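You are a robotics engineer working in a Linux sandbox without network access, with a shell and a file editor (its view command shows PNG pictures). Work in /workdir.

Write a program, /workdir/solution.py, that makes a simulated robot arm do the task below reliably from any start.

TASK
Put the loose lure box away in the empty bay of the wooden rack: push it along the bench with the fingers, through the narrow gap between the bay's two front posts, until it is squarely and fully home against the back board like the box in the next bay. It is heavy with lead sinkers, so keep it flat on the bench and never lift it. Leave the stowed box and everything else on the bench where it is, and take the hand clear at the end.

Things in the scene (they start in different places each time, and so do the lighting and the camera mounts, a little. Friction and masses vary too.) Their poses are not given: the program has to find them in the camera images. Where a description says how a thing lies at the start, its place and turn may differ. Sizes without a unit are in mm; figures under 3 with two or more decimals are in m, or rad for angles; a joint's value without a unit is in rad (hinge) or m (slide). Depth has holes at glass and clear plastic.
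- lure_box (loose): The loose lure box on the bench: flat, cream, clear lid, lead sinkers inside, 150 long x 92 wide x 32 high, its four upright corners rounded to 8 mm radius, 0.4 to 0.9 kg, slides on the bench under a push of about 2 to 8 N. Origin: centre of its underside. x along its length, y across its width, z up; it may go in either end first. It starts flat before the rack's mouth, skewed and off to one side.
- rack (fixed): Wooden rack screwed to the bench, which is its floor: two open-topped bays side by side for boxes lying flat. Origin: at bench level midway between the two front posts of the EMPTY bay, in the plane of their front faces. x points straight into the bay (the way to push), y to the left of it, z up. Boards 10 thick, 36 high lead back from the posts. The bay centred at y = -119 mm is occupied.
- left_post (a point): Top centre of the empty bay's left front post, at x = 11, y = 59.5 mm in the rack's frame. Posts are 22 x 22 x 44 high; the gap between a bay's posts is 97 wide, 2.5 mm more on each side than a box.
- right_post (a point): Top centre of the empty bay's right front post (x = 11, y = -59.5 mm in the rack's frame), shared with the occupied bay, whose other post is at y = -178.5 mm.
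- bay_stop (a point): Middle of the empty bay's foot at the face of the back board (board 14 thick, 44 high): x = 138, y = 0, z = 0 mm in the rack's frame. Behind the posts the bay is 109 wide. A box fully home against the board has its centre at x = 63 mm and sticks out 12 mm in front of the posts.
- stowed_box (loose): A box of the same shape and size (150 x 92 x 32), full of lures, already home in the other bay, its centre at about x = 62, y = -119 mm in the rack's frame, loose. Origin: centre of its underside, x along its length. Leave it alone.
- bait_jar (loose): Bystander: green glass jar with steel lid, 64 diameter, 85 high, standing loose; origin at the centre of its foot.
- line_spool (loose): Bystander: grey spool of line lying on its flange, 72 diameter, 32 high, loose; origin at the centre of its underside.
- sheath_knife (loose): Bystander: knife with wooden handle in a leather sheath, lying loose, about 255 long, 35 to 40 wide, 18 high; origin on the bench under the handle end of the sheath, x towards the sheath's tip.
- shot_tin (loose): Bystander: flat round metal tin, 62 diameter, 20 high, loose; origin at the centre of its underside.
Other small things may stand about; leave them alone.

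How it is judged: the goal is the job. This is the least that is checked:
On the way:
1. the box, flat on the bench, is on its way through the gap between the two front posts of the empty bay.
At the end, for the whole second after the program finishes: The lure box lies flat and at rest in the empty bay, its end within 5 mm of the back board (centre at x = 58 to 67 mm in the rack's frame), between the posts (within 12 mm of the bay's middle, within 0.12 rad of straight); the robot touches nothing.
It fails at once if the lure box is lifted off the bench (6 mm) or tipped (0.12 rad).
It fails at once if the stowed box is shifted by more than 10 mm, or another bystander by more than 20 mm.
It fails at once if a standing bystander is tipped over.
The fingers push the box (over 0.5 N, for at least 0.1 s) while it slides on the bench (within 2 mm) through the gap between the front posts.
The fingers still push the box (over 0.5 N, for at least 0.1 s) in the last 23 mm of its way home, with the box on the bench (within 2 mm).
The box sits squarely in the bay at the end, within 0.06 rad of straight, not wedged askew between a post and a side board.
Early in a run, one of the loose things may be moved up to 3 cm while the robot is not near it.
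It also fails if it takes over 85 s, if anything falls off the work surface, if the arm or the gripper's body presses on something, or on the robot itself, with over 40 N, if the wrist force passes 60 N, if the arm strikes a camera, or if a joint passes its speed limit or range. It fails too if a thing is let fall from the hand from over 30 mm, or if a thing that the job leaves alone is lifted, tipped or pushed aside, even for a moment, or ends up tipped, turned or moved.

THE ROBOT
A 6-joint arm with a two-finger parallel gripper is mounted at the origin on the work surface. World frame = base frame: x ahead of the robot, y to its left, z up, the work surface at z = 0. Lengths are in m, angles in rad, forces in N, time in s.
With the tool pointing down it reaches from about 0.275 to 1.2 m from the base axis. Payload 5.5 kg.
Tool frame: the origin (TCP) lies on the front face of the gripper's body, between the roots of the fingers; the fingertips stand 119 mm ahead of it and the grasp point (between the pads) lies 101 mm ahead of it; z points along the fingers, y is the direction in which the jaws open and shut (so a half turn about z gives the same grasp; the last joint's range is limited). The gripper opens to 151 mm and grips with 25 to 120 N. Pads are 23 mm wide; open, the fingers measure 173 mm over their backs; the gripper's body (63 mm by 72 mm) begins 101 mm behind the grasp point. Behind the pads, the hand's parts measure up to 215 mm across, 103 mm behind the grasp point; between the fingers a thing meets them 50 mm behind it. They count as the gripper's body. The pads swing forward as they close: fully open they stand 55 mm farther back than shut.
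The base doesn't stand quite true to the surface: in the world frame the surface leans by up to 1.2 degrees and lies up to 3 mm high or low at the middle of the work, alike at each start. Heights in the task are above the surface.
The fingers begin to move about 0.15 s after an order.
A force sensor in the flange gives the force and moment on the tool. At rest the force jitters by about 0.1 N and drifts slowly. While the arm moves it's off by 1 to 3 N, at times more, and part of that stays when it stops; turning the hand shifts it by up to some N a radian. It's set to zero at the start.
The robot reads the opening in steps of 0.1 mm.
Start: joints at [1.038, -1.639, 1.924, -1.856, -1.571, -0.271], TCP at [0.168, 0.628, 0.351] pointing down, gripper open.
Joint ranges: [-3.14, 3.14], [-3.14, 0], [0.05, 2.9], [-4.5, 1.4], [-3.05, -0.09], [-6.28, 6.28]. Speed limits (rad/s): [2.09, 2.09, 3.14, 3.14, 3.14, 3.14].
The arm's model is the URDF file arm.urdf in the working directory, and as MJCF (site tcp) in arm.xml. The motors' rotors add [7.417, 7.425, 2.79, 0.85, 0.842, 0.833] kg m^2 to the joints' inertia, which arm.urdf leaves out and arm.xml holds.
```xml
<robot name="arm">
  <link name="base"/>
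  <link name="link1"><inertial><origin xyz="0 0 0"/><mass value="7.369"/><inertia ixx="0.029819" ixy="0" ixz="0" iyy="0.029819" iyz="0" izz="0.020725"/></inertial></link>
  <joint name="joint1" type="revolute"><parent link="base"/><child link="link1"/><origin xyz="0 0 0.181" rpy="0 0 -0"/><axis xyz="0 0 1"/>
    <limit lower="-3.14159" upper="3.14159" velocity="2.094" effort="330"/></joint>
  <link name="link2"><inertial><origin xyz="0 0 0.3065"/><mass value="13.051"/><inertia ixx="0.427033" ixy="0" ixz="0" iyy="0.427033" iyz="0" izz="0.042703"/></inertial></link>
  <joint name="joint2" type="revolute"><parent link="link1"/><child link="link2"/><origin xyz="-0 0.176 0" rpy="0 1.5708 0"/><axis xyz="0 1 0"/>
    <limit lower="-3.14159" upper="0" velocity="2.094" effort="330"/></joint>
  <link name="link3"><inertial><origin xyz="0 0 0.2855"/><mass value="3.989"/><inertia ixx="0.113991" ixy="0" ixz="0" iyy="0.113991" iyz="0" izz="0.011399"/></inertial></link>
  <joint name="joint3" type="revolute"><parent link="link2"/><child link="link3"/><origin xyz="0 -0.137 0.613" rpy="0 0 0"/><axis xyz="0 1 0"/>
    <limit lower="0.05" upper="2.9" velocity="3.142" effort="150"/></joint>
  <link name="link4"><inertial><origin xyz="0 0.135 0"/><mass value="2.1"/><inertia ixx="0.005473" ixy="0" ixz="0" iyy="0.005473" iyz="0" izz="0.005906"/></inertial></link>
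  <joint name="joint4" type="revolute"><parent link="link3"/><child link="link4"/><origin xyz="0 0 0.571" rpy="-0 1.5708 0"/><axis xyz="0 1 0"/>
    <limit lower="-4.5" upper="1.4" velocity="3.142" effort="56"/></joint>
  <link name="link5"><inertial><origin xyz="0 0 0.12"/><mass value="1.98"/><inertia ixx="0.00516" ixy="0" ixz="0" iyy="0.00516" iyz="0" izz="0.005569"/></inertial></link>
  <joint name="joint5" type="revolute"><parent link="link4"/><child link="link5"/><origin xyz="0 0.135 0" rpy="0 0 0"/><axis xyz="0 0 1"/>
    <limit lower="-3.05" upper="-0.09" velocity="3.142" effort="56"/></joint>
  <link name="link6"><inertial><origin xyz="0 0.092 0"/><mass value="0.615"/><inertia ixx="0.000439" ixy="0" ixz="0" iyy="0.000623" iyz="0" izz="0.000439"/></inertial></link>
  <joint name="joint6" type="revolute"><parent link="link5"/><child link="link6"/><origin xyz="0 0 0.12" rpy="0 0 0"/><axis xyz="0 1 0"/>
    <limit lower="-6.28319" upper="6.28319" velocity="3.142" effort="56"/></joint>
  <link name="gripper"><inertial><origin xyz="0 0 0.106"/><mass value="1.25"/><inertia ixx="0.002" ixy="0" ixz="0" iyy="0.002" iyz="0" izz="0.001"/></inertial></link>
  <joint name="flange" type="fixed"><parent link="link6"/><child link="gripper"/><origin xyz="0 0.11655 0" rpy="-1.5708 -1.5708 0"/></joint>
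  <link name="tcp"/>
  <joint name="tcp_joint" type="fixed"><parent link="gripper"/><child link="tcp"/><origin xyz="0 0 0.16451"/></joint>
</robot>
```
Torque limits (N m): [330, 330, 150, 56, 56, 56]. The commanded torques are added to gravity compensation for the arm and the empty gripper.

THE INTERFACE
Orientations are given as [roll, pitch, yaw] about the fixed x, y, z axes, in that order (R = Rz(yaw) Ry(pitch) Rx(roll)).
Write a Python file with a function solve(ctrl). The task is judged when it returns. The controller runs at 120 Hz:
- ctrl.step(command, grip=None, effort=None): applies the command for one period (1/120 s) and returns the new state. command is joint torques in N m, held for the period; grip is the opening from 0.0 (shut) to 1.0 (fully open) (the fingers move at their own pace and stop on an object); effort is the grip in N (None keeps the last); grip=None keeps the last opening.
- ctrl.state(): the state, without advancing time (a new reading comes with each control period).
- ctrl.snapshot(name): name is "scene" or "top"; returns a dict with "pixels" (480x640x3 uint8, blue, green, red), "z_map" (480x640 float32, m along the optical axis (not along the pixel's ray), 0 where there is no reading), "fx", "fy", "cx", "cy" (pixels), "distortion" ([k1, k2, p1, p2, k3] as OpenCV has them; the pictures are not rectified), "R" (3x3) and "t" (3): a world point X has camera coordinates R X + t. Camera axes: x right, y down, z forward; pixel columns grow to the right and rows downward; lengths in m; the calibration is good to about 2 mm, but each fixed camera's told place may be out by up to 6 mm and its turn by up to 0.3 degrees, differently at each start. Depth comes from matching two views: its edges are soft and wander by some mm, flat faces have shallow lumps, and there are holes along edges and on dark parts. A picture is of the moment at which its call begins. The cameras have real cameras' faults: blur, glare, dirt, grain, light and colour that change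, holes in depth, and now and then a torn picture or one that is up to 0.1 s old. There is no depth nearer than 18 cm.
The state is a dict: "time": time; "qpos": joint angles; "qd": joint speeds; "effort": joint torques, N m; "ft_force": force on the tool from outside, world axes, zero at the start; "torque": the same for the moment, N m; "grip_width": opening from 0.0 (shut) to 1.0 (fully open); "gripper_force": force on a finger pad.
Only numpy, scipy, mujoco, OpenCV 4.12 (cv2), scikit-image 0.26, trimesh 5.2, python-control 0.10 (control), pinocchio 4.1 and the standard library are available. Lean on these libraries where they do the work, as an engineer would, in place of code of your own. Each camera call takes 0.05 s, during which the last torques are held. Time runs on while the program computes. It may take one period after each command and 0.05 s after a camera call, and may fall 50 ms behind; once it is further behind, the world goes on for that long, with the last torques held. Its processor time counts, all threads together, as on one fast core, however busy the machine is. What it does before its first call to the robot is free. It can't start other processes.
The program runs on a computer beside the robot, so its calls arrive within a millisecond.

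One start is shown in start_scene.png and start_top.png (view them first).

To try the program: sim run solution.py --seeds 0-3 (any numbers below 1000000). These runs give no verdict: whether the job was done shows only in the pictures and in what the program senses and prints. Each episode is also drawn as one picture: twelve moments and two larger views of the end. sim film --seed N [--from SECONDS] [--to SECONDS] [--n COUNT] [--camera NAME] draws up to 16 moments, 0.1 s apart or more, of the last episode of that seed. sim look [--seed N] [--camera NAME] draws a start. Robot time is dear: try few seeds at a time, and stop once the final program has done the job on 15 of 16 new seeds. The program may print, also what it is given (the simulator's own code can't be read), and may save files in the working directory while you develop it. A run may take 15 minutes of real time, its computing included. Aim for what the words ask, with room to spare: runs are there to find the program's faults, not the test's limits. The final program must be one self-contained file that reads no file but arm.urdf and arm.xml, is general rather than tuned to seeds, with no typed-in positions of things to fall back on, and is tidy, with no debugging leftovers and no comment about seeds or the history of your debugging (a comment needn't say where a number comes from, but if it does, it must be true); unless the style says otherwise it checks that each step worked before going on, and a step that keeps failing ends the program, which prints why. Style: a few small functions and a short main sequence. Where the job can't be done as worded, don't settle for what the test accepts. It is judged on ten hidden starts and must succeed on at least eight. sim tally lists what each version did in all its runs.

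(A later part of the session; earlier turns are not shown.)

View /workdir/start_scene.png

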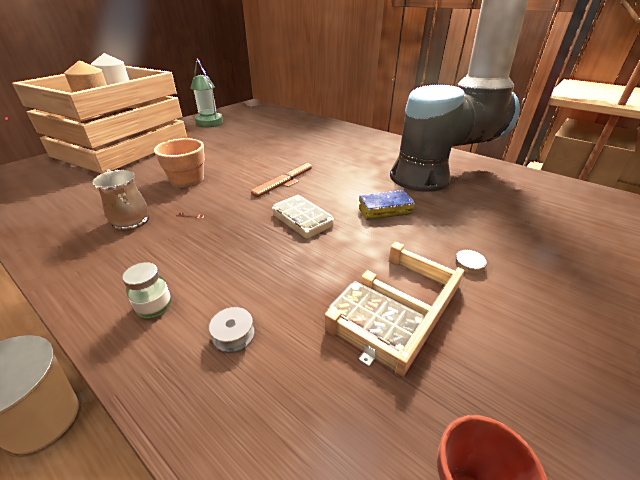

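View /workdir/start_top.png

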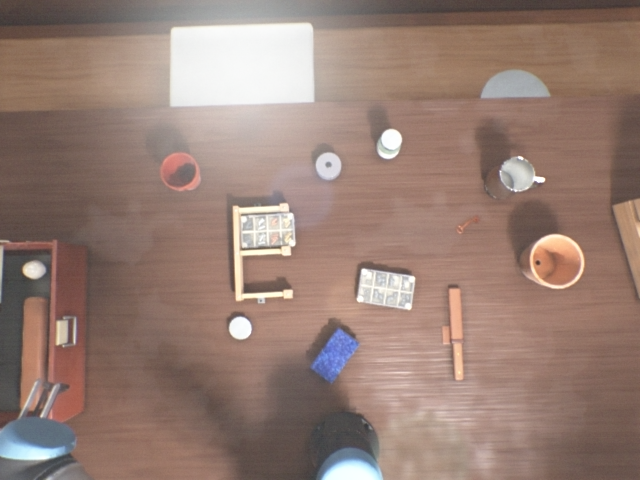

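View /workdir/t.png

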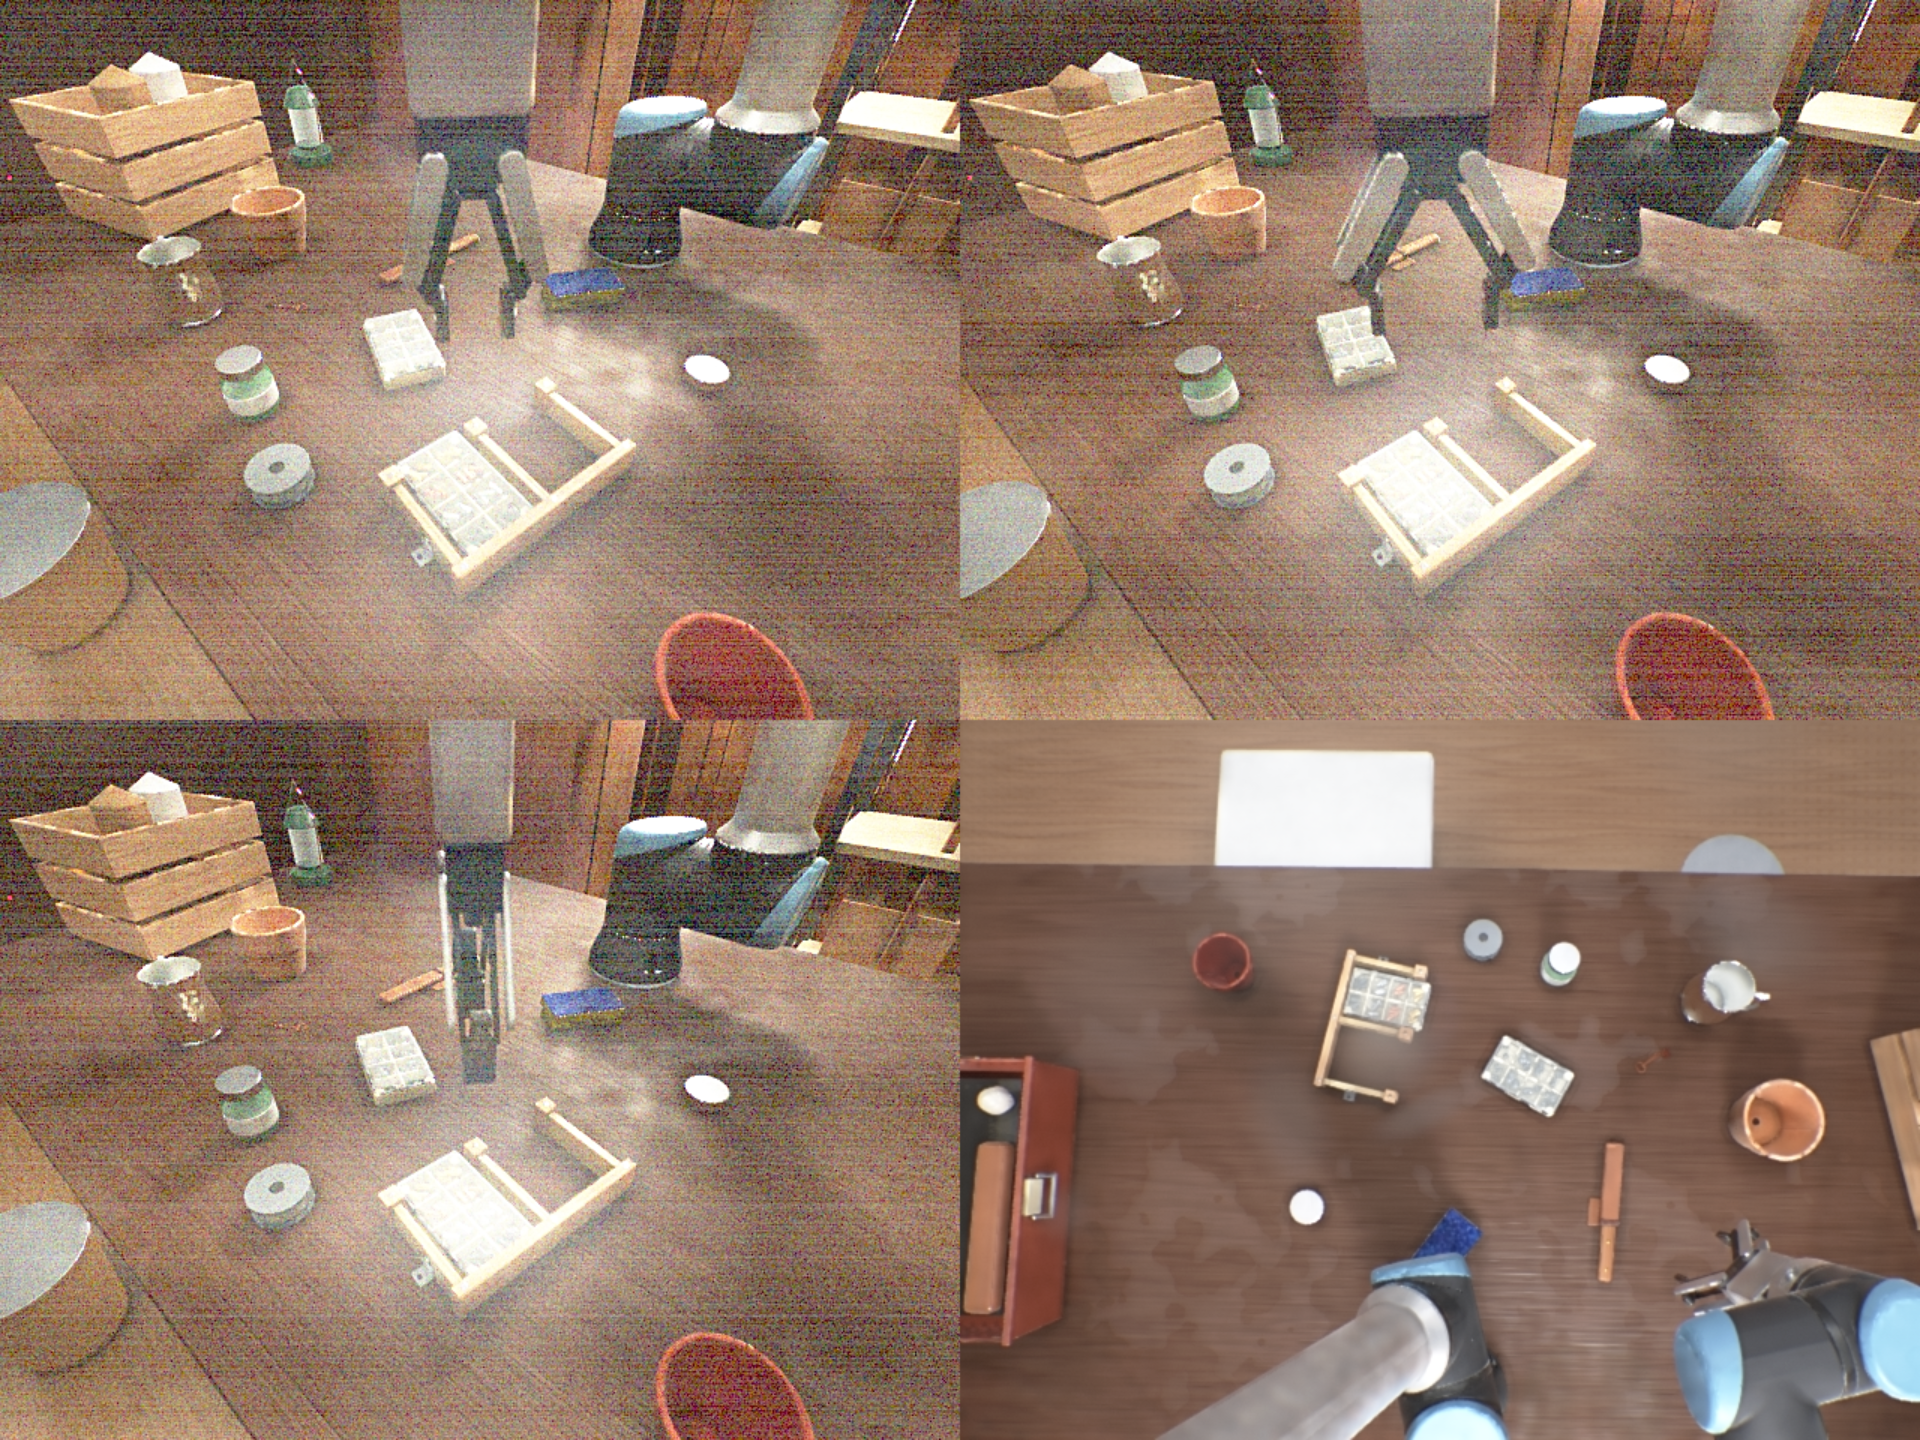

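```bash
cd /workdir; cat > solution.py <<'E'
"""Push the loose lure box into the empty bay of the rack.

The two parted fingers act as a flat fence on one face of the box, which then follows them along
straight lines and gentle arcs. The program looks, plans such strokes round the other things, makes
the first one and looks again, until the box lies in line before the gap; then it pushes it home.

A planar pose is (x, y, yaw) and a planar point a complex number. Units: m, rad, N, s.
"""
import cv2
import mujoco
import numpy as np
from scipy import ndimage, optimize

DT = 1 / 120
LAST_STROKE_TIME = 68.0

# Box and rack. A rack part is (x0, x1, y0, y1, height) in the rack's frame.
HALF_L, HALF_W, BOX_H = 0.075, 0.046, 0.032
HOME_X = 0.063
STOWED = np.array([0.062, -0.119, 0.0])
ROWS = (0.0595, -0.0595, -0.1785)
POSTS = [(0.0, 0.022, y - 0.011, y + 0.011, 0.044) for y in ROWS]
BOARDS = [(0.022, 0.138, y - 0.005, y + 0.005, 0.036) for y in ROWS]
BACK = (0.138, 0.152, ROWS[2] - 0.005, ROWS[0] + 0.005, 0.044)

# Hand. The pairs hold the values for pushing on an end and on a long side of the box.
MAX_OPENING, FINGER_LENGTH, FINGER_LINK, HALF_PAD = 0.151, 0.119, 0.080, 0.0115
OPENING = np.array([0.046, 0.086])
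DEPTH = np.array([HALF_L, HALF_W])
MAX_LEVER = np.array([0.018, 0.032])  # how far off centre the fingers' net push may act
MAX_SLANT = 0.35                      # sideways over forward travel that pad friction can hold
STAND_OFF = 0.016
PUSH_HEIGHT, SLOW_HEIGHT, HOVER_HEIGHT = 0.012, 0.050, 0.170  # fingertips above the bench
PARK = np.array([0.27, 0.44, 0.35])   # TCP out of the cameras' way
KP, KD, KI = 900.0, 50.0, 4000.0

# Maps of the bench: square grids of CELL, reaching MAP_REACH from their frame's origin.
CELL, MAP_REACH = 0.003, 0.75


class Failure(Exception):
    """A step could not be done."""


# ---------------------------------------------------------------- planar geometry

def xy(pose):
    return pose[..., 0] + 1j * pose[..., 1]


def make_pose(point, yaw):
    return np.stack(np.broadcast_arrays(np.real(point), np.imag(point), yaw), -1)


def place(frame, points):
    """Points given in `frame`, expressed in that frame's parent."""
    return xy(frame) + np.exp(1j * frame[..., 2]) * points


def local(frame, points):
    return (points - xy(frame)) * np.exp(-1j * frame[..., 2])


def wrap_half_turn(angle):
    return (angle + np.pi / 2) % np.pi - np.pi / 2


def grid(x0, x1, y0, y1, step):
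    return np.arange(x0, x1 + 1e-9, step)[:, None] + 1j * np.arange(y0, y1 + 1e-9, step)


def inside(points, half_x, half_y):
    return (abs(points.real) <= half_x) & (abs(points.imag) <= half_y)


def outline(x0, x1, y0, y1, step, inset=0.0):
    """Points along a rectangle's sides, stopping `inset` short of the corners, and their outward normals."""
    along_x, along_y = (np.linspace(a + inset, b - inset, int((b - a - 2 * inset) / step) + 2)
                        for a, b in ((x0, x1), (y0, y1)))
    sides = [(along_x + 1j * y0, -1j), (along_x + 1j * y1, 1j), (x0 + 1j * along_y, -1), (x1 + 1j * along_y, 1)]
    return np.concatenate([p for p, _ in sides]), np.concatenate([np.full(len(p), n, complex) for p, n in sides])


# ---------------------------------------------------------------- perception

class View:
    """Several pictures from one camera merged, with the bench plane as that camera sees it."""

    def __init__(self, shots):
        first = shots[0]
        self.R, self.t = np.array(first["R"]), np.array(first["t"])
        self.K = np.array([[first["fx"], 0, first["cx"]], [0, first["fy"], first["cy"]], [0, 0, 1]])
        self.distortion = np.array(first["distortion"], float)
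        self.colour = np.median([s["pixels"] for s in shots], 0).astype(np.float32)
        depths = np.array([s["z_map"] for s in shots])
        readings = (depths > 0).sum(0)
        self.holes = (1 - readings / len(shots)).astype(np.float32)
        self.valid = readings > len(shots) / 2
        depth = depths.sum(0) / np.maximum(readings, 1)
        pixels = np.indices(depth.shape, np.float32)[::-1].reshape(2, -1).T.copy()
        rays = cv2.undistortPoints(pixels[:, None], self.K, self.distortion).reshape(*depth.shape, 2)
        cloud = (np.dstack([rays * depth[..., None], depth]) - self.t) @ self.R
        self.points = xy(cloud)
        self.plane = fit_plane(cloud[self.valid][::11])
        self.height = np.where(self.valid, cloud[..., 2] - self.bench(self.points), 0).astype(np.float32)

    def bench(self, points):
        return self.plane[0] * np.real(points) + self.plane[1] * np.imag(points) + self.plane[2]

    def sample(self, image, points, height):
        """The image's values at world points that lie `height` above the bench."""
        cam = np.stack([points.real, points.imag, self.bench(points) + height], -1) @ self.R.T + self.t
        x, y = cam[..., 0] / cam[..., 2], cam[..., 1] / cam[..., 2]
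        k1, k2, p1, p2, k3 = self.distortion
        r2 = x * x + y * y
        radial = 1 + r2 * (k1 + r2 * (k2 + r2 * k3))
        u = self.K[0, 0] * (x * radial + 2 * p1 * x * y + p2 * (r2 + 2 * x * x)) + self.K[0, 2]
        v = self.K[1, 1] * (y * radial + 2 * p2 * x * y + p1 * (r2 + 2 * y * y)) + self.K[1, 2]
        return cv2.remap(image, u.astype(np.float32), v.astype(np.float32), cv2.INTER_LINEAR)


def fit_plane(cloud):
    """(a, b, c) of the bench z = a x + b y + c before the robot."""
    cloud = cloud[(cloud[:, 0] > 0.2) & (np.hypot(cloud[:, 0], cloud[:, 1]) < 0.9)]
    rows, plane = np.c_[cloud[:, :2], np.ones(len(cloud))], np.zeros(3)
    for band in (0.03, 0.012, 0.006, 0.005):
        near = abs(cloud[:, 2] - rows @ plane) < band
        plane = np.linalg.lstsq(rows[near], cloud[near, 2], rcond=None)[0]
    return plane


def fit_edges(view, image, pose, points, normals, heights):
    """Refine a pose so that its edge points lie where the image falls outwards. Also returns the share that fit."""
    for reach in (0.009, 0.005, 0.005):
        steps = np.arange(-reach - 0.003, reach + 0.003, 0.00025)
        probes = place(pose, points[:, None] + normals[:, None] * steps)
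        fall = -ndimage.gaussian_filter1d(view.sample(image, probes, heights[:, None]), 6, axis=1, order=1)
        found = steps[np.where(abs(steps) <= reach, fall, -np.inf).argmax(1)]
        rows = np.c_[normals.real, normals.imag, (np.conj(points) * normals).imag, np.ones(len(points))]
        scale = np.array([1, 1, 10, 1])
        fit = optimize.least_squares(lambda d: rows @ (d * scale) - found, np.zeros(4), jac=lambda d: rows * scale,
                                     loss="cauchy", f_scale=0.0012)
        dx, dy, turn, _ = fit.x * scale
        pose = make_pose(place(pose, dx + 1j * dy), pose[2] + turn)
    return pose, np.mean(abs(fit.fun) < 0.0025)


def find_lids(view):
    """World poses of the two boxes, whose clear lids leave rectangular holes in the depth."""
    cells, patch = grid(0.2, 1.0, -0.6, 0.6, 0.004), grid(-0.1, 0.1, -0.1, 0.1, 0.004)
    holes = view.sample(view.holes, cells, BOX_H)
    yaws, scores = np.arange(0, np.pi, np.pi / 36), []
    for yaw in yaws:
        turned = patch * np.exp(-1j * yaw)
        lid = inside(turned, HALF_L, HALF_W)
        rim = inside(turned, HALF_L + 0.012, HALF_W + 0.012) & ~lid
        scores.append(cv2.filter2D(holes, -1, lid / lid.sum() - 0.5 * rim / rim.sum()))
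    scores = np.array(scores)
    points, normals = outline(-HALF_L, HALF_L, -HALF_W, HALF_W, 0.003, inset=0.008)
    lids = []
    for _ in range(2):
        k, i, j = np.unravel_index(scores.argmax(), scores.shape)
        pose, share = fit_edges(view, view.holes, make_pose(cells[i, j], yaws[k]), points, normals,
                                np.full(len(points), BOX_H))
        if scores[k, i, j] < 0.6 or share < 0.5:
            raise Failure("the two lure boxes can't both be made out")
        lids.append(pose)
        scores[:, abs(cells - cells[i, j]) < 2 * HALF_W] = 0
    return lids


def find_rack(view, lids):
    """World pose of the rack: roughly from the lid that has boards round it, then from the wood's bright edges."""
    tops = np.concatenate([grid(*part[:4], 0.005).ravel() for part in POSTS + BOARDS + [BACK]])[None]
    guesses = [make_pose(xy(lid) - np.exp(1j * yaw) * xy(STOWED), yaw)
               for lid in lids for yaw in (lid[2], lid[2] - np.pi)]
    raised = [np.mean(view.sample(view.height, place(g, tops), 0.04) > 0.015) for g in guesses]
    edges = [(*outline(*part[:4], 0.003, inset=0.004), part[4]) for part in POSTS + BOARDS + [BACK]]
    points, normals, heights = (np.concatenate(column) for column in
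                                zip(*[(p, n, np.full(len(p), h)) for p, n, h in edges]))
    beyond = points + 0.007 * normals
    free = ~rack_footprint(beyond)
    rack, share = fit_edges(view, view.colour[..., 1].copy(), guesses[np.argmax(raised)],
                            points[free], normals[free], heights[free])
    if max(raised) < 0.5 or share < 0.4:
        raise Failure("the rack can't be made out")
    return rack


def rack_footprint(points):
    """Which points of the rack's frame the rack or the stowed box covers."""
    covered = inside(local(STOWED, points), HALF_L, HALF_W)
    for x0, x1, y0, y1, _ in POSTS + BOARDS + [BACK]:
        covered |= inside(points - complex(x0 + x1, y0 + y1) / 2, (x1 - x0) / 2, (y1 - y0) / 2)
    return covered


def loose_box(lids, rack):
    """Pose of the loose box in the rack's frame."""
    lid = max(lids, key=lambda pose: abs(local(rack, xy(pose)) - xy(STOWED)))
    return make_pose(local(rack, xy(lid)), wrap_half_turn(lid[2] - rack[2]))


def cell_of(points):
    last = round(2 * MAP_REACH / CELL)
    return tuple(np.clip((c + MAP_REACH) / CELL + 0.5, 0, last).astype(int) for c in (points.real, points.imag))


def clearance_maps(view, rack, box):
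    """Distances, in the rack's frame, to things in the way of the fingertips, to things tall enough to meet
    the finger links, and to spots of colour that may be things too flat to show in the depth."""
    cells = grid(-MAP_REACH, MAP_REACH, -MAP_REACH, MAP_REACH, CELL)
    points = local(rack, view.points)
    height = cv2.medianBlur(view.height, 3)
    other = (view.valid & ~inside(local(box, points), HALF_L + 0.012, HALF_W + 0.012)
             & ~inside(points - xy(STOWED) - 0.06j, 0.095, 0.145))

    def mark(pixels):
        marked = np.zeros(cells.shape, bool)
        marked[cell_of(points[other & ndimage.binary_opening(pixels, np.ones((3, 3)))])] = True
        return marked

    chroma = cv2.GaussianBlur(cv2.cvtColor(view.colour / 255, cv2.COLOR_BGR2Lab)[..., 1:], None, 1.5)
    contrast = np.linalg.norm(chroma - cv2.GaussianBlur(chroma, None, 12), axis=2)
    layers = (mark(abs(height) > 0.010) | rack_footprint(cells), mark(height > 0.052),
              mark(contrast > max(4.0, 4 * np.median(contrast))))
    return [CELL * cv2.distanceTransform((~layer).astype(np.uint8), cv2.DIST_L2, 5) for layer in layers]


def something_moved(before, after):
    """Whether anything low on the bench changed between two views; the robot itself is masked out."""
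    high = (np.maximum(before.height, after.height) > 0.11).astype(np.uint8)
    usable = before.valid & after.valid & (cv2.dilate(high, np.ones((21, 21))) == 0)
    usable &= (abs(before.points) < 0.9) & (np.minimum(before.height, after.height) > -0.02)
    changed = usable & (abs(after.height - before.height) > 0.010)
    return ndimage.binary_opening(changed, np.ones((3, 3))).sum() > 30


# ---------------------------------------------------------------- planning, in the rack's frame

class Stroke:
    """The arc (or arrays of arcs) that takes the box from one pose to another, and the face to push on."""

    def __init__(self, start, end):
        self.start, self.end = np.broadcast_arrays(start, end)
        self.turn = self.end[..., 2] - self.start[..., 2]
        self.travel = local(self.start, xy(self.end)) * np.exp(-0.5j * self.turn) / np.sinc(self.turn / 2 / np.pi)
        quarter = np.round(np.angle(self.travel) / (np.pi / 2)).astype(int)
        self.heading, self.side = quarter * np.pi / 2, quarter % 2

    def box(self, u):
        angle = self.turn * u
        chord = self.travel * u * np.exp(0.5j * angle) * np.sinc(angle / 2 / np.pi)
        return make_pose(place(self.start, chord), self.start[..., 2] + angle)

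    def hand(self, u, gap=0.0):
        return hand_behind(self.box(u), self.heading, DEPTH[self.side] + gap)

    def strain(self):
        """Above 1 the box would slip along the fingers or pivot about one of them."""
        travel, depth = self.travel * np.exp(-1j * self.heading), DEPTH[self.side]
        lever = depth * (depth * self.turn + travel.imag)
        return np.maximum(abs(travel.imag) / MAX_SLANT, abs(lever) / MAX_LEVER[self.side]) / (travel.real + 1e-9)


def hand_behind(box, heading, distance):
    """Planar pose of the hand that faces along `heading` with its pads `distance` behind the box's centre."""
    yaw = box[..., 2] + heading
    return make_pose(xy(box) - np.exp(1j * yaw) * (distance + HALF_PAD), yaw)


def least_distance(distances, poses, points):
    return distances[cell_of(place(poses[..., None, :], points))].min(-1)


def stroke_cost(start, end, maps):
    """Cost of each stroke: about 1, plus length, strain and nearness to things; infinite if it can't be made."""
    every = Stroke(start, end)
    stable = (every.strain() <= 1) & (abs(every.travel) < 0.36)
    stroke = Stroke(every.start[stable], every.end[stable])
    low, tall, flat = maps
    u = np.linspace(0, 1, 15)[:, None]
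    boxes, hands = stroke.box(u), np.concatenate([stroke.hand(u[:1], STAND_OFF), stroke.hand(u)])
    rim = outline(-HALF_L, HALF_L, -HALF_W, HALF_W, 0.02)[0]
    across = 1j * np.linspace(-1, 1, 7) * OPENING[stroke.side, None] / 2
    across = across + 1j * np.linspace(-0.01, 0.01, 7)
    hand_room = np.minimum(least_distance(low, hands, across) - 0.013,
                           least_distance(tall, hands, 1.25 * across) - 0.028).min(0)
    room = least_distance(low, boxes, rim)
    # A box that starts near something may stay that near, but come no nearer.
    box_ok = room.min(0) >= np.minimum(room[0] - CELL / 2, 0.012)
    spots = least_distance(flat, boxes[1::2], rim).min(0)
    cost = (1 + abs(stroke.travel) + 0.4 * stroke.strain() ** 2
            + 2.0 * np.clip(1 - room[1:].min(0) / 0.035, 0, 1) ** 2
            + 3.0 * np.clip(1 - hand_room / 0.030, 0, 1) ** 2
            + 1.2 * np.clip(1 - spots / 0.015, 0, 1))
    costs = np.full(stable.shape, np.inf)
    costs[stable] = np.where(box_ok & (hand_room > 0.006), cost, np.inf)
    return costs


def plan_stroke(box, maps):
    """First stroke of the cheapest way, of up to three, to a place in line just before the gap."""
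    rng = np.random.default_rng(0)
    poses = make_pose(np.r_[-0.135:-0.09:0.005], 0.0)
    to_go = 4 * abs(poses[:, 0] + 0.125)
    near_axis = rng.uniform([-0.45, -0.06, -0.5], [-0.10, 0.06, 0.5], (400, 3))
    near_axis[:40, 1:] = 0
    anywhere = box + rng.uniform([-0.25, -0.25, -0.9], [0.25, 0.25, 0.9], (4000, 3)) * rng.uniform(0.1, 1, (4000, 1))
    anywhere = anywhere[anywhere[:, 0] < -HALF_L]
    anywhere = anywhere[np.argsort(stroke_cost(box, anywhere, maps))[:200]]
    for layer in (near_axis, anywhere):
        costs = (stroke_cost(layer[:, None], poses, maps) + to_go).min(1)
        poses, to_go = np.r_[poses, layer[costs < np.inf]], np.r_[to_go, costs[costs < np.inf]]
    total = stroke_cost(box, poses, maps) + to_go
    if total.min() == np.inf:
        raise Failure("no way to push the box to the bay without touching something else")
    return Stroke(box, poses[total.argmin()])


def lined_up(box):
    """Whether one short push from behind brings the box's nose through the gap, or it is there already."""
    run_up = -HALF_L - box[0]
    nose, tail = box[1] + HALF_L * box[2], box[1] - HALF_L * box[2]
    if run_up < -0.008:
        return abs(box[1]) < 0.02
    return run_up < 0.08 and abs(nose) < 0.002 + 0.12 * run_up and abs(tail) < 0.004 + 0.15 * run_up


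def at_home(box):
    return abs(box[0] - HOME_X) < 0.004 and abs(box[1]) < 0.008 and abs(box[2]) < 0.045


# ---------------------------------------------------------------- the arm

class Arm:
    """Computed-torque servo for the downward-pointing hand, whose pose is the TCP's (x, y, z, yaw)."""

    def __init__(self, ctrl):
        self.model = mujoco.MjModel.from_xml_path("arm.xml")
        self.model.opt.gravity[:] = 0
        self.model.opt.disableflags |= mujoco.mjtDisableBit.mjDSBL_CONSTRAINT
        self.data = mujoco.MjData(self.model)
        self.ctrl, self.opening = ctrl, MAX_OPENING
        self.resume()

    def resume(self):
        """Take the arm up where it is, after a spell without commands."""
        self.state = self.ctrl.state()
        self.q, self.qd, self.trim = np.array(self.state["qpos"]), np.zeros(6), np.zeros(6)
        self.force = np.array(self.state["ft_force"])
        position, R, _ = self.kinematics(self.q)
        self.pose = np.r_[position, np.arctan2(R[1, 0], R[0, 0])]
        self.tilt = R @ pointing_down(self.pose[3]).T

    def kinematics(self, q):
        self.data.qpos[:] = q
        mujoco.mj_kinematics(self.model, self.data)
        mujoco.mj_comPos(self.model, self.data)
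        J = np.zeros((6, 6))
        mujoco.mj_jacSite(self.model, self.data, J[:3], J[3:], 0)
        return self.data.site_xpos[0].copy(), self.data.site_xmat[0].reshape(3, 3).copy(), J

    def servo(self, pose):
        """One control period towards `pose`; any tilt found on resuming fades out."""
        self.tilt = cv2.Rodrigues(0.97 * cv2.Rodrigues(self.tilt)[0])[0]
        goal, q = self.tilt @ pointing_down(pose[3]), self.q.copy()
        for _ in range(2):
            position, R, J = self.kinematics(q)
            q += np.linalg.solve(J, np.r_[pose[:3] - position, np.cross(R.T, goal.T).sum(0) / 2])
        qd, error = (q - self.q) / DT, self.q - self.state["qpos"]
        self.trim += KI * error * DT
        self.data.qpos[:], self.data.qvel[:] = self.state["qpos"], qd
        self.data.qacc[:] = (np.clip((qd - self.qd) / DT, -10, 10) + KP * error
                             + KD * ((qd + self.qd) / 2 - self.state["qd"]) + self.trim)
        mujoco.mj_inverse(self.model, self.data)
        self.q, self.qd, self.pose = q, qd, np.array(pose)
        self.state = self.ctrl.step(self.data.qfrc_inverse.copy(), grip=self.opening / MAX_OPENING)
        self.force += 0.3 * (self.state["ft_force"] - self.force)

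    def follow(self, path, duration, max_force=np.inf):
        """Run along path(0..1) with least jerk. False if the force grew by over `max_force` and stopped it."""
        rest = self.force.copy()
        for t in np.linspace(0, 1, int(duration / DT) + 1)[1:]:
            self.servo(path(t ** 3 * (10 - 15 * t + 6 * t * t)))
            if np.linalg.norm(self.force - rest) > max_force:
                return False
        return True

    def move(self, goal, duration, max_force=np.inf):
        start, change = self.pose, goal - self.pose
        change[3] = wrap_half_turn(change[3])
        return self.follow(lambda u: start + u * change, duration, max_force)

    def hold(self, duration):
        self.move(self.pose, duration)

    def swing(self, goal):
        """Travel round the base. Of the hand's two equal turns, take the one that keeps the last joint central."""
        start, (here, there) = self.pose, np.log([xy(self.pose), xy(goal)])
        bearing = (there - here).imag
        wrist = wrap_half_turn(self.q[5] + bearing - (goal[3] - start[3])) - self.q[5]

        def path(u):
            point = np.exp(here + u * (there - here))
            return np.array([point.real, point.imag, start[2] + u * (goal[2] - start[2]),
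                             start[3] + u * (bearing - wrist)])

        self.follow(path, max(1.5, 1.3 * abs(bearing), abs(wrist)))

    def photograph(self, *names):
        """Come to rest and take the pictures. The arm floats, with no torque, until resume()."""
        self.hold(0.25)
        self.ctrl.step(np.zeros(6))
        return [self.ctrl.snapshot(name) for name in names]


def pointing_down(yaw):
    c, s = np.cos(yaw), np.sin(yaw)
    return np.array([[c, s, 0], [s, -c, 0], [0, 0, -1]])


# ---------------------------------------------------------------- the job

class Job:
    """What is known of the bench, and the hand's moves on it."""

    def __init__(self, ctrl):
        self.arm = Arm(ctrl)
        self.rack = None
        self.camera_error = 0j  # robot's minus top camera's idea of a point, in the rack's axes

    def look(self):
        """Find the box, and the first time the rack; an unusable set of pictures is taken again."""
        for tries_left in (2, 1, 0):
            self.arm.resume()
            shots = self.arm.photograph(*["scene"] * 2, *["top"] * 5)
            self.scene, self.top = View(shots[:2]), View(shots[2:])
            try:
                lids = find_lids(self.top)
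                if self.rack is None:
                    self.rack = find_rack(self.top, lids)
                self.box = loose_box(lids, self.rack)
                return
            except Failure:
                if not tries_left:
                    raise

    def tcp(self, hand, height):
        """World pose of the TCP for a planar hand pose in the rack's frame and a fingertip height."""
        point = place(self.rack, xy(hand) + self.camera_error)
        # The camera gives the bench's lean well but not its level, which is near zero before the rack.
        bench = self.top.bench(point) - self.top.bench(place(self.rack, -0.1))
        reach = FINGER_LENGTH - FINGER_LINK + np.sqrt(FINGER_LINK ** 2 - self.arm.opening ** 2 / 4)
        return np.array([point.real, point.imag, bench + height + reach, hand[2] + self.rack[2]])

    def pushing_pose(self, hand):
        pose = self.tcp(hand, PUSH_HEIGHT)
        pose[3] = self.arm.pose[3] + wrap_half_turn(pose[3] - self.arm.pose[3])
        return pose

    def set_down(self, hand, opening):
        """Lower the fingers beside the box. False if things moved since the look, or the fingers met something."""
        arm = self.arm
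        arm.resume()
        arm.opening = opening
        arm.swing(self.tcp(hand, HOVER_HEIGHT))
        moved = something_moved(self.scene, View(arm.photograph("scene", "scene")))
        arm.resume()
        if moved:
            print("something on the bench has moved; looking again")
            return False
        landed = (arm.move(self.tcp(hand, SLOW_HEIGHT), 1.0, max_force=8)
                  and arm.move(self.tcp(hand, PUSH_HEIGHT), 1.2, max_force=4))
        if not landed:
            print("the fingers met something on the way down; looking again")
        return landed

    def back_off(self):
        """Take the fingers off the box, against the direction of the last push."""
        away = -0.008 * np.exp(1j * self.push_yaw)
        self.arm.hold(0.1)
        self.arm.move(self.arm.pose + [away.real, away.imag, 0, 0], 0.4)

    def park(self):
        arm = self.arm
        arm.move(np.r_[arm.pose[:2], max(arm.pose[2], HOVER_HEIGHT + FINGER_LENGTH), arm.pose[3]], 0.9)
        arm.swing(np.r_[PARK, arm.pose[3] + np.angle(xy(PARK) / xy(arm.pose))])

    def push_to(self, hand, duration, max_force):
        self.push_yaw = hand(1.0)[2] + self.rack[2]
        return self.arm.follow(lambda u: self.pushing_pose(hand(u)), duration, max_force)

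    def make_stroke(self, stroke):
        """Push the box along the stroke. True if the fingers went the whole way."""
        if not self.set_down(stroke.hand(0.0, STAND_OFF), OPENING[stroke.side]):
            return False
        done = (self.push_to(lambda u: stroke.hand(0.0, STAND_OFF * (1 - u)), 0.7, 20)
                and self.push_to(stroke.hand, 0.8 + abs(stroke.travel) / 0.06, 20))
        if not done:
            print("the box met resistance; looking again")
        self.back_off()
        return done

    def calibrate(self, stroke):
        """A box left square on the fingers shows the camera's error along the direction of the push."""
        normal = np.exp(1j * (stroke.end[2] + stroke.heading))
        miss = ((xy(stroke.end) - xy(self.box)) / normal).real
        if abs(stroke.end[2] - self.box[2]) < 0.04 and abs(miss) < 0.02:
            self.camera_error += miss * normal

    def push_home(self):
        """Steer the box on to the bay's axis, then push straight in, yielding sideways, until it stops firmly."""
        start = self.box
        if not self.set_down(hand_behind(start, 0, HALF_L + STAND_OFF), OPENING[0]):
            return False
        self.arm.hold(0.2)
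        rest = self.arm.force.copy()
        mouth = np.array([max(-HALF_L - 0.003, start[0] + 0.002), 0, 0])
        going = (self.push_to(lambda u: hand_behind(start, 0, HALF_L + STAND_OFF * (1 - u)), 0.7, 20)
                 and self.push_to(lambda u: hand_behind(start + u * (mouth - start), 0, HALF_L), 1.6, 20))
        hand, drag, firm = hand_behind(mouth, 0, HALF_L), [], False
        while going and not firm and hand[0] < HOME_X - HALF_L - HALF_PAD + 0.015:
            load = xy(self.arm.force - rest) * np.exp(-1j * self.rack[2])
            drag.append(-load.real)
            firm = drag[-1] > min(max(np.median(drag), 4) + 14, 30)
            nose = hand[0] + HALF_PAD + 2 * HALF_L
            speed = 0.035 if 0.015 < nose < BACK[0] - 0.012 else 0.015
            sideways = np.clip(0.004 * (load.imag - np.clip(load.imag, -1.5, 1.5)), -0.01, 0.01)
            hand = make_pose(hand[0] + speed * DT + 1j * np.clip(hand[1] + sideways * DT, -0.008, 0.008), 0.0)
            self.arm.servo(self.pushing_pose(hand))
        self.back_off()
        return firm


def stow(job):
    job.look()
    while not at_home(job.box):
        if job.arm.ctrl.state()["time"] > LAST_STROKE_TIME:
            raise Failure("the box is not home and there is no time for another push")
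        stroke = None if lined_up(job.box) else plan_stroke(job.box, clearance_maps(job.top, job.rack, job.box))
        done = job.make_stroke(stroke) if stroke else job.push_home()
        job.park()
        job.look()
        if stroke and done:
            job.calibrate(stroke)


def solve(ctrl):
    job = Job(ctrl)
    try:
        stow(job)
        print("box home at x = %.1f mm, y = %.1f mm, %.3f rad from straight" % tuple(job.box * [1e3, 1e3, 1]))
    except Failure as reason:
        print("stopped:", reason)
    job.arm.resume()
    job.arm.hold(0.3)
E
cat > off.py <<'E'
import pickle,glob,time,sys,numpy as np,cv2
from solution import *
import solution as S
np.set_printoptions(precision=4,suppress=True,linewidth=200)
def draw(v,rack,box,maps,strokes):
    g=grid(-.6,.2,-.42,.3,.00125).T[::-1]
    im=v.sample(v.colour,place(rack,g),.02).astype(np.uint8).copy()
    for m,c in zip((maps[2],maps[0],maps[1]),((0,255,255),(255,0,0),(0,0,255))):
        k=m[cell_of(g)]==0; im[k]=im[k]*.5+np.array(c)*.5
    px=lambda p:np.int32(np.c_[(p.real+.6)/.00125,(.3-p.imag)/.00125])
    C=np.array([1+1j,1-1j,-1-1j,-1+1j])
    for s in strokes:
        for u in (0,.5,1): cv2.polylines(im,[px(place(s.box(u),C.real*HALF_L+1j*C.imag*HALF_W))],True,(0,255,0))
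        for h in (s.hand(0,STAND_OFF),s.hand(1.)): cv2.polylines(im,[px(place(h,C.real*HALF_PAD+1j*C.imag*(OPENING[s.side]/2+.011)))],True,(255,0,255),2)
    return im
if __name__=='__main__':
  of=S.fit_edges
  def fe(*a):
    r=of(*a); print('   share %.2f'%r[1],end=''); return r
  S.fit_edges=fe
  I=[];Z=[]
  for f in sorted(glob.glob(sys.argv[1])):
    d=pickle.load(open(f,'rb'));t=time.process_time()
    v=View(d['top']);t1=time.process_time();lids=find_lids(v);rack=find_rack(v,lids);box=loose_box(lids,rack);t2=time.process_time()
    maps=clearance_maps(v,rack,box);t3=time.process_time()
    st=min(lids,key=lambda p:abs(local(rack,xy(p))-xy(STOWED)))
    print('\n',f,rack,box,'stowed',np.round(local(rack,xy(st))*1e3,1),round(wrap_half_turn(st[2]-rack[2]),4))
    sv=View(d['scene'])
    try:
        l2=find_lids(sv);r2=find_rack(sv,l2);print('\n  scene rack diff',r2-rack,'box diff',loose_box(l2,rack)-box,'rel',loose_box(l2,r2)-box)
    except Failure as e: print(e)
    ss=[];b=box;t4=time.process_time()
    while not lined_up(b) and len(ss)<5:
        s=plan_stroke(b,maps);ss.append(s);b=s.end;print('    ',b,s.heading,s.strain())
    print('  t',t1-t,t2-t1,t3-t2,(time.process_time()-t4)/len(ss))
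    I.append(draw(v,rack,box,maps,ss))
    g=grid(-.03,.17,-.21,.09,.0004).T[::-1]; im=v.sample(v.colour,place(rack,g),.04).astype(np.uint8).copy()
    for x0,x1,y0,y1,h in POSTS+BOARDS+[BACK]: cv2.rectangle(im,(round((x0+.03)/.0004),round((.09-y0)/.0004)),(round((x1+.03)/.0004),round((.09-y1)/.0004)),(255,0,0))
    Z.append(im)
  for n,J in(('t.png',I),('s.png',Z)):
    J+=[0*J[0]]*(-len(J)%3);cv2.imwrite(n,np.vstack([np.hstack(J[k:k+3]) for k in range(0,len(J),3)]))
E
OMP_NUM_THREADS=1 python3 off.py 'data/cap*'
```

View /workdir/t.png

View /workdir/s.png

```text
   share 0.97   share 0.92   share 0.97
 data/cap_1799216795278510476.pkl [0.56   0.0688 1.6042] [-0.2779 -0.0412  0.0657] stowed (61.9-118.9j) -0.0007
   share 0.87   share 0.99   share 0.99
  scene rack diff [0.0021 0.0045 0.0061] box diff [ 0.0086 -0.0051 -0.0013] rel [ 0.0039 -0.0012 -0.0074]
     [-0.13  0.    0.  ] 0.0 0.8772012159745418
  t 0.26872208899999994 0.4001056580000002 0.415871176 1.6748875760000002
   share 0.98   share 0.97   share 0.90
 data/cap_1799216795377009612.pkl [0.4363 0.2079 1.7666] [-0.3691 -0.1162  0.1514] stowed (61.5-118.7j) 0.003
   share 0.94   share 0.92   share 0.97
  scene rack diff [ 0.0084 -0.0048 -0.0004] box diff [-0.0056 -0.0106  0.0091] rel [ 0.0008 -0.0035  0.0095]
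     [-0.1327 -0.0584  0.1037] 0.0 0.40805941963463044
     [-0.135  0.     0.   ] 1.5707963267948966 0.13428093631624788
  t 0.16648121400000004 0.3624549720000001 0.12040893300000022 1.1684576415000003
   share 0.99   share 0.96   share 0.95
 data/cap_1799216796677298946.pkl [0.5804 0.0989 1.3516] [-0.2095 -0.0312 -0.2881] stowed (62.5-118.7j) 0.001
   share 0.89   share 1.00   share 0.98
  scene rack diff [-0.0006 -0.0023  0.0056] box diff [ 0.0016 -0.0025  0.0096] rel [ 0.0038 -0.0014  0.004 ]
     [-0.1975  0.      0.    ] 1.5707963267948966 0.6476497648278561
     [-0.125  0.     0.   ] 0.0 0.0
  t 0.1695278050000013 0.3834184029999985 0.1603374320000004 0.7864335855000002
   share 0.99   share 0.97   share 0.94
 data/cap_1799216797226722449.pkl [0.5305 0.1659 1.388 ] [-0.2083 -0.1239 -0.0856] stowed (62.3-118.6j) -0.0084
   share 0.95   share 1.00   share 0.98
  scene rack diff [-0.0041  0.0029  0.0027] box diff [ 0.005   0.0022 -0.0009] rel [ 0.0026 -0.0018 -0.0036]
     [-0.1975  0.      0.    ] 1.5707963267948966 0.12708841097633644
     [-0.125  0.     0.   ] 0.0 0.0
  t 0.13615205099999983 0.30199237199999907 0.11627918000000115 0.6345216270000007
   share 0.96   share 0.97   share 0.99
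 data/cap_1799216816764647156.pkl [0.5338 0.101  1.4665] [-0.2106  0.0792 -0.0528] stowed (62.2-120j) 0.0036
   share 0.88   share 1.00   share 0.97
  scene rack diff [ 0.0053 -0.0016  0.0115] box diff [ 0.0029 -0.0092  0.0184] rel [ 0.0048 -0.0014  0.0069]
     [-0.1108  0.0668 -0.1502] 0.0 0.3940740679990162
     [-0.115  0.     0.   ] -1.5707963267948966 0.16556871375245286
  t 0.13667618000000026 0.27717335300000023 0.11822443400000004 1.0975917285000003
   share 0.99   share 0.96   share 0.99
 data/cap_1799216816771768782.pkl [0.5829 0.0949 1.3796] [-0.181  -0.1467  0.2994] stowed (62.2-119.2j) 0.001
   share 0.99   share 0.99   share 0.98
  scene rack diff [ 0.0055 -0.0017  0.0096] box diff [ 0.0048 -0.0085  0.0081] rel [ 0.004  -0.001  -0.0015]
     [-0.3178 -0.1802  0.2473] 3.141592653589793 0.2546918828437489
     [-0.3232 -0.0099  0.0414] 1.5707963267948966 0.32350831397199475
     [-0.125  0.     0.   ] 0.0 0.08355629500776965
  t 0.15349643900000132 0.35027153299999725 0.1614894220000025 1.3530546779999995
```

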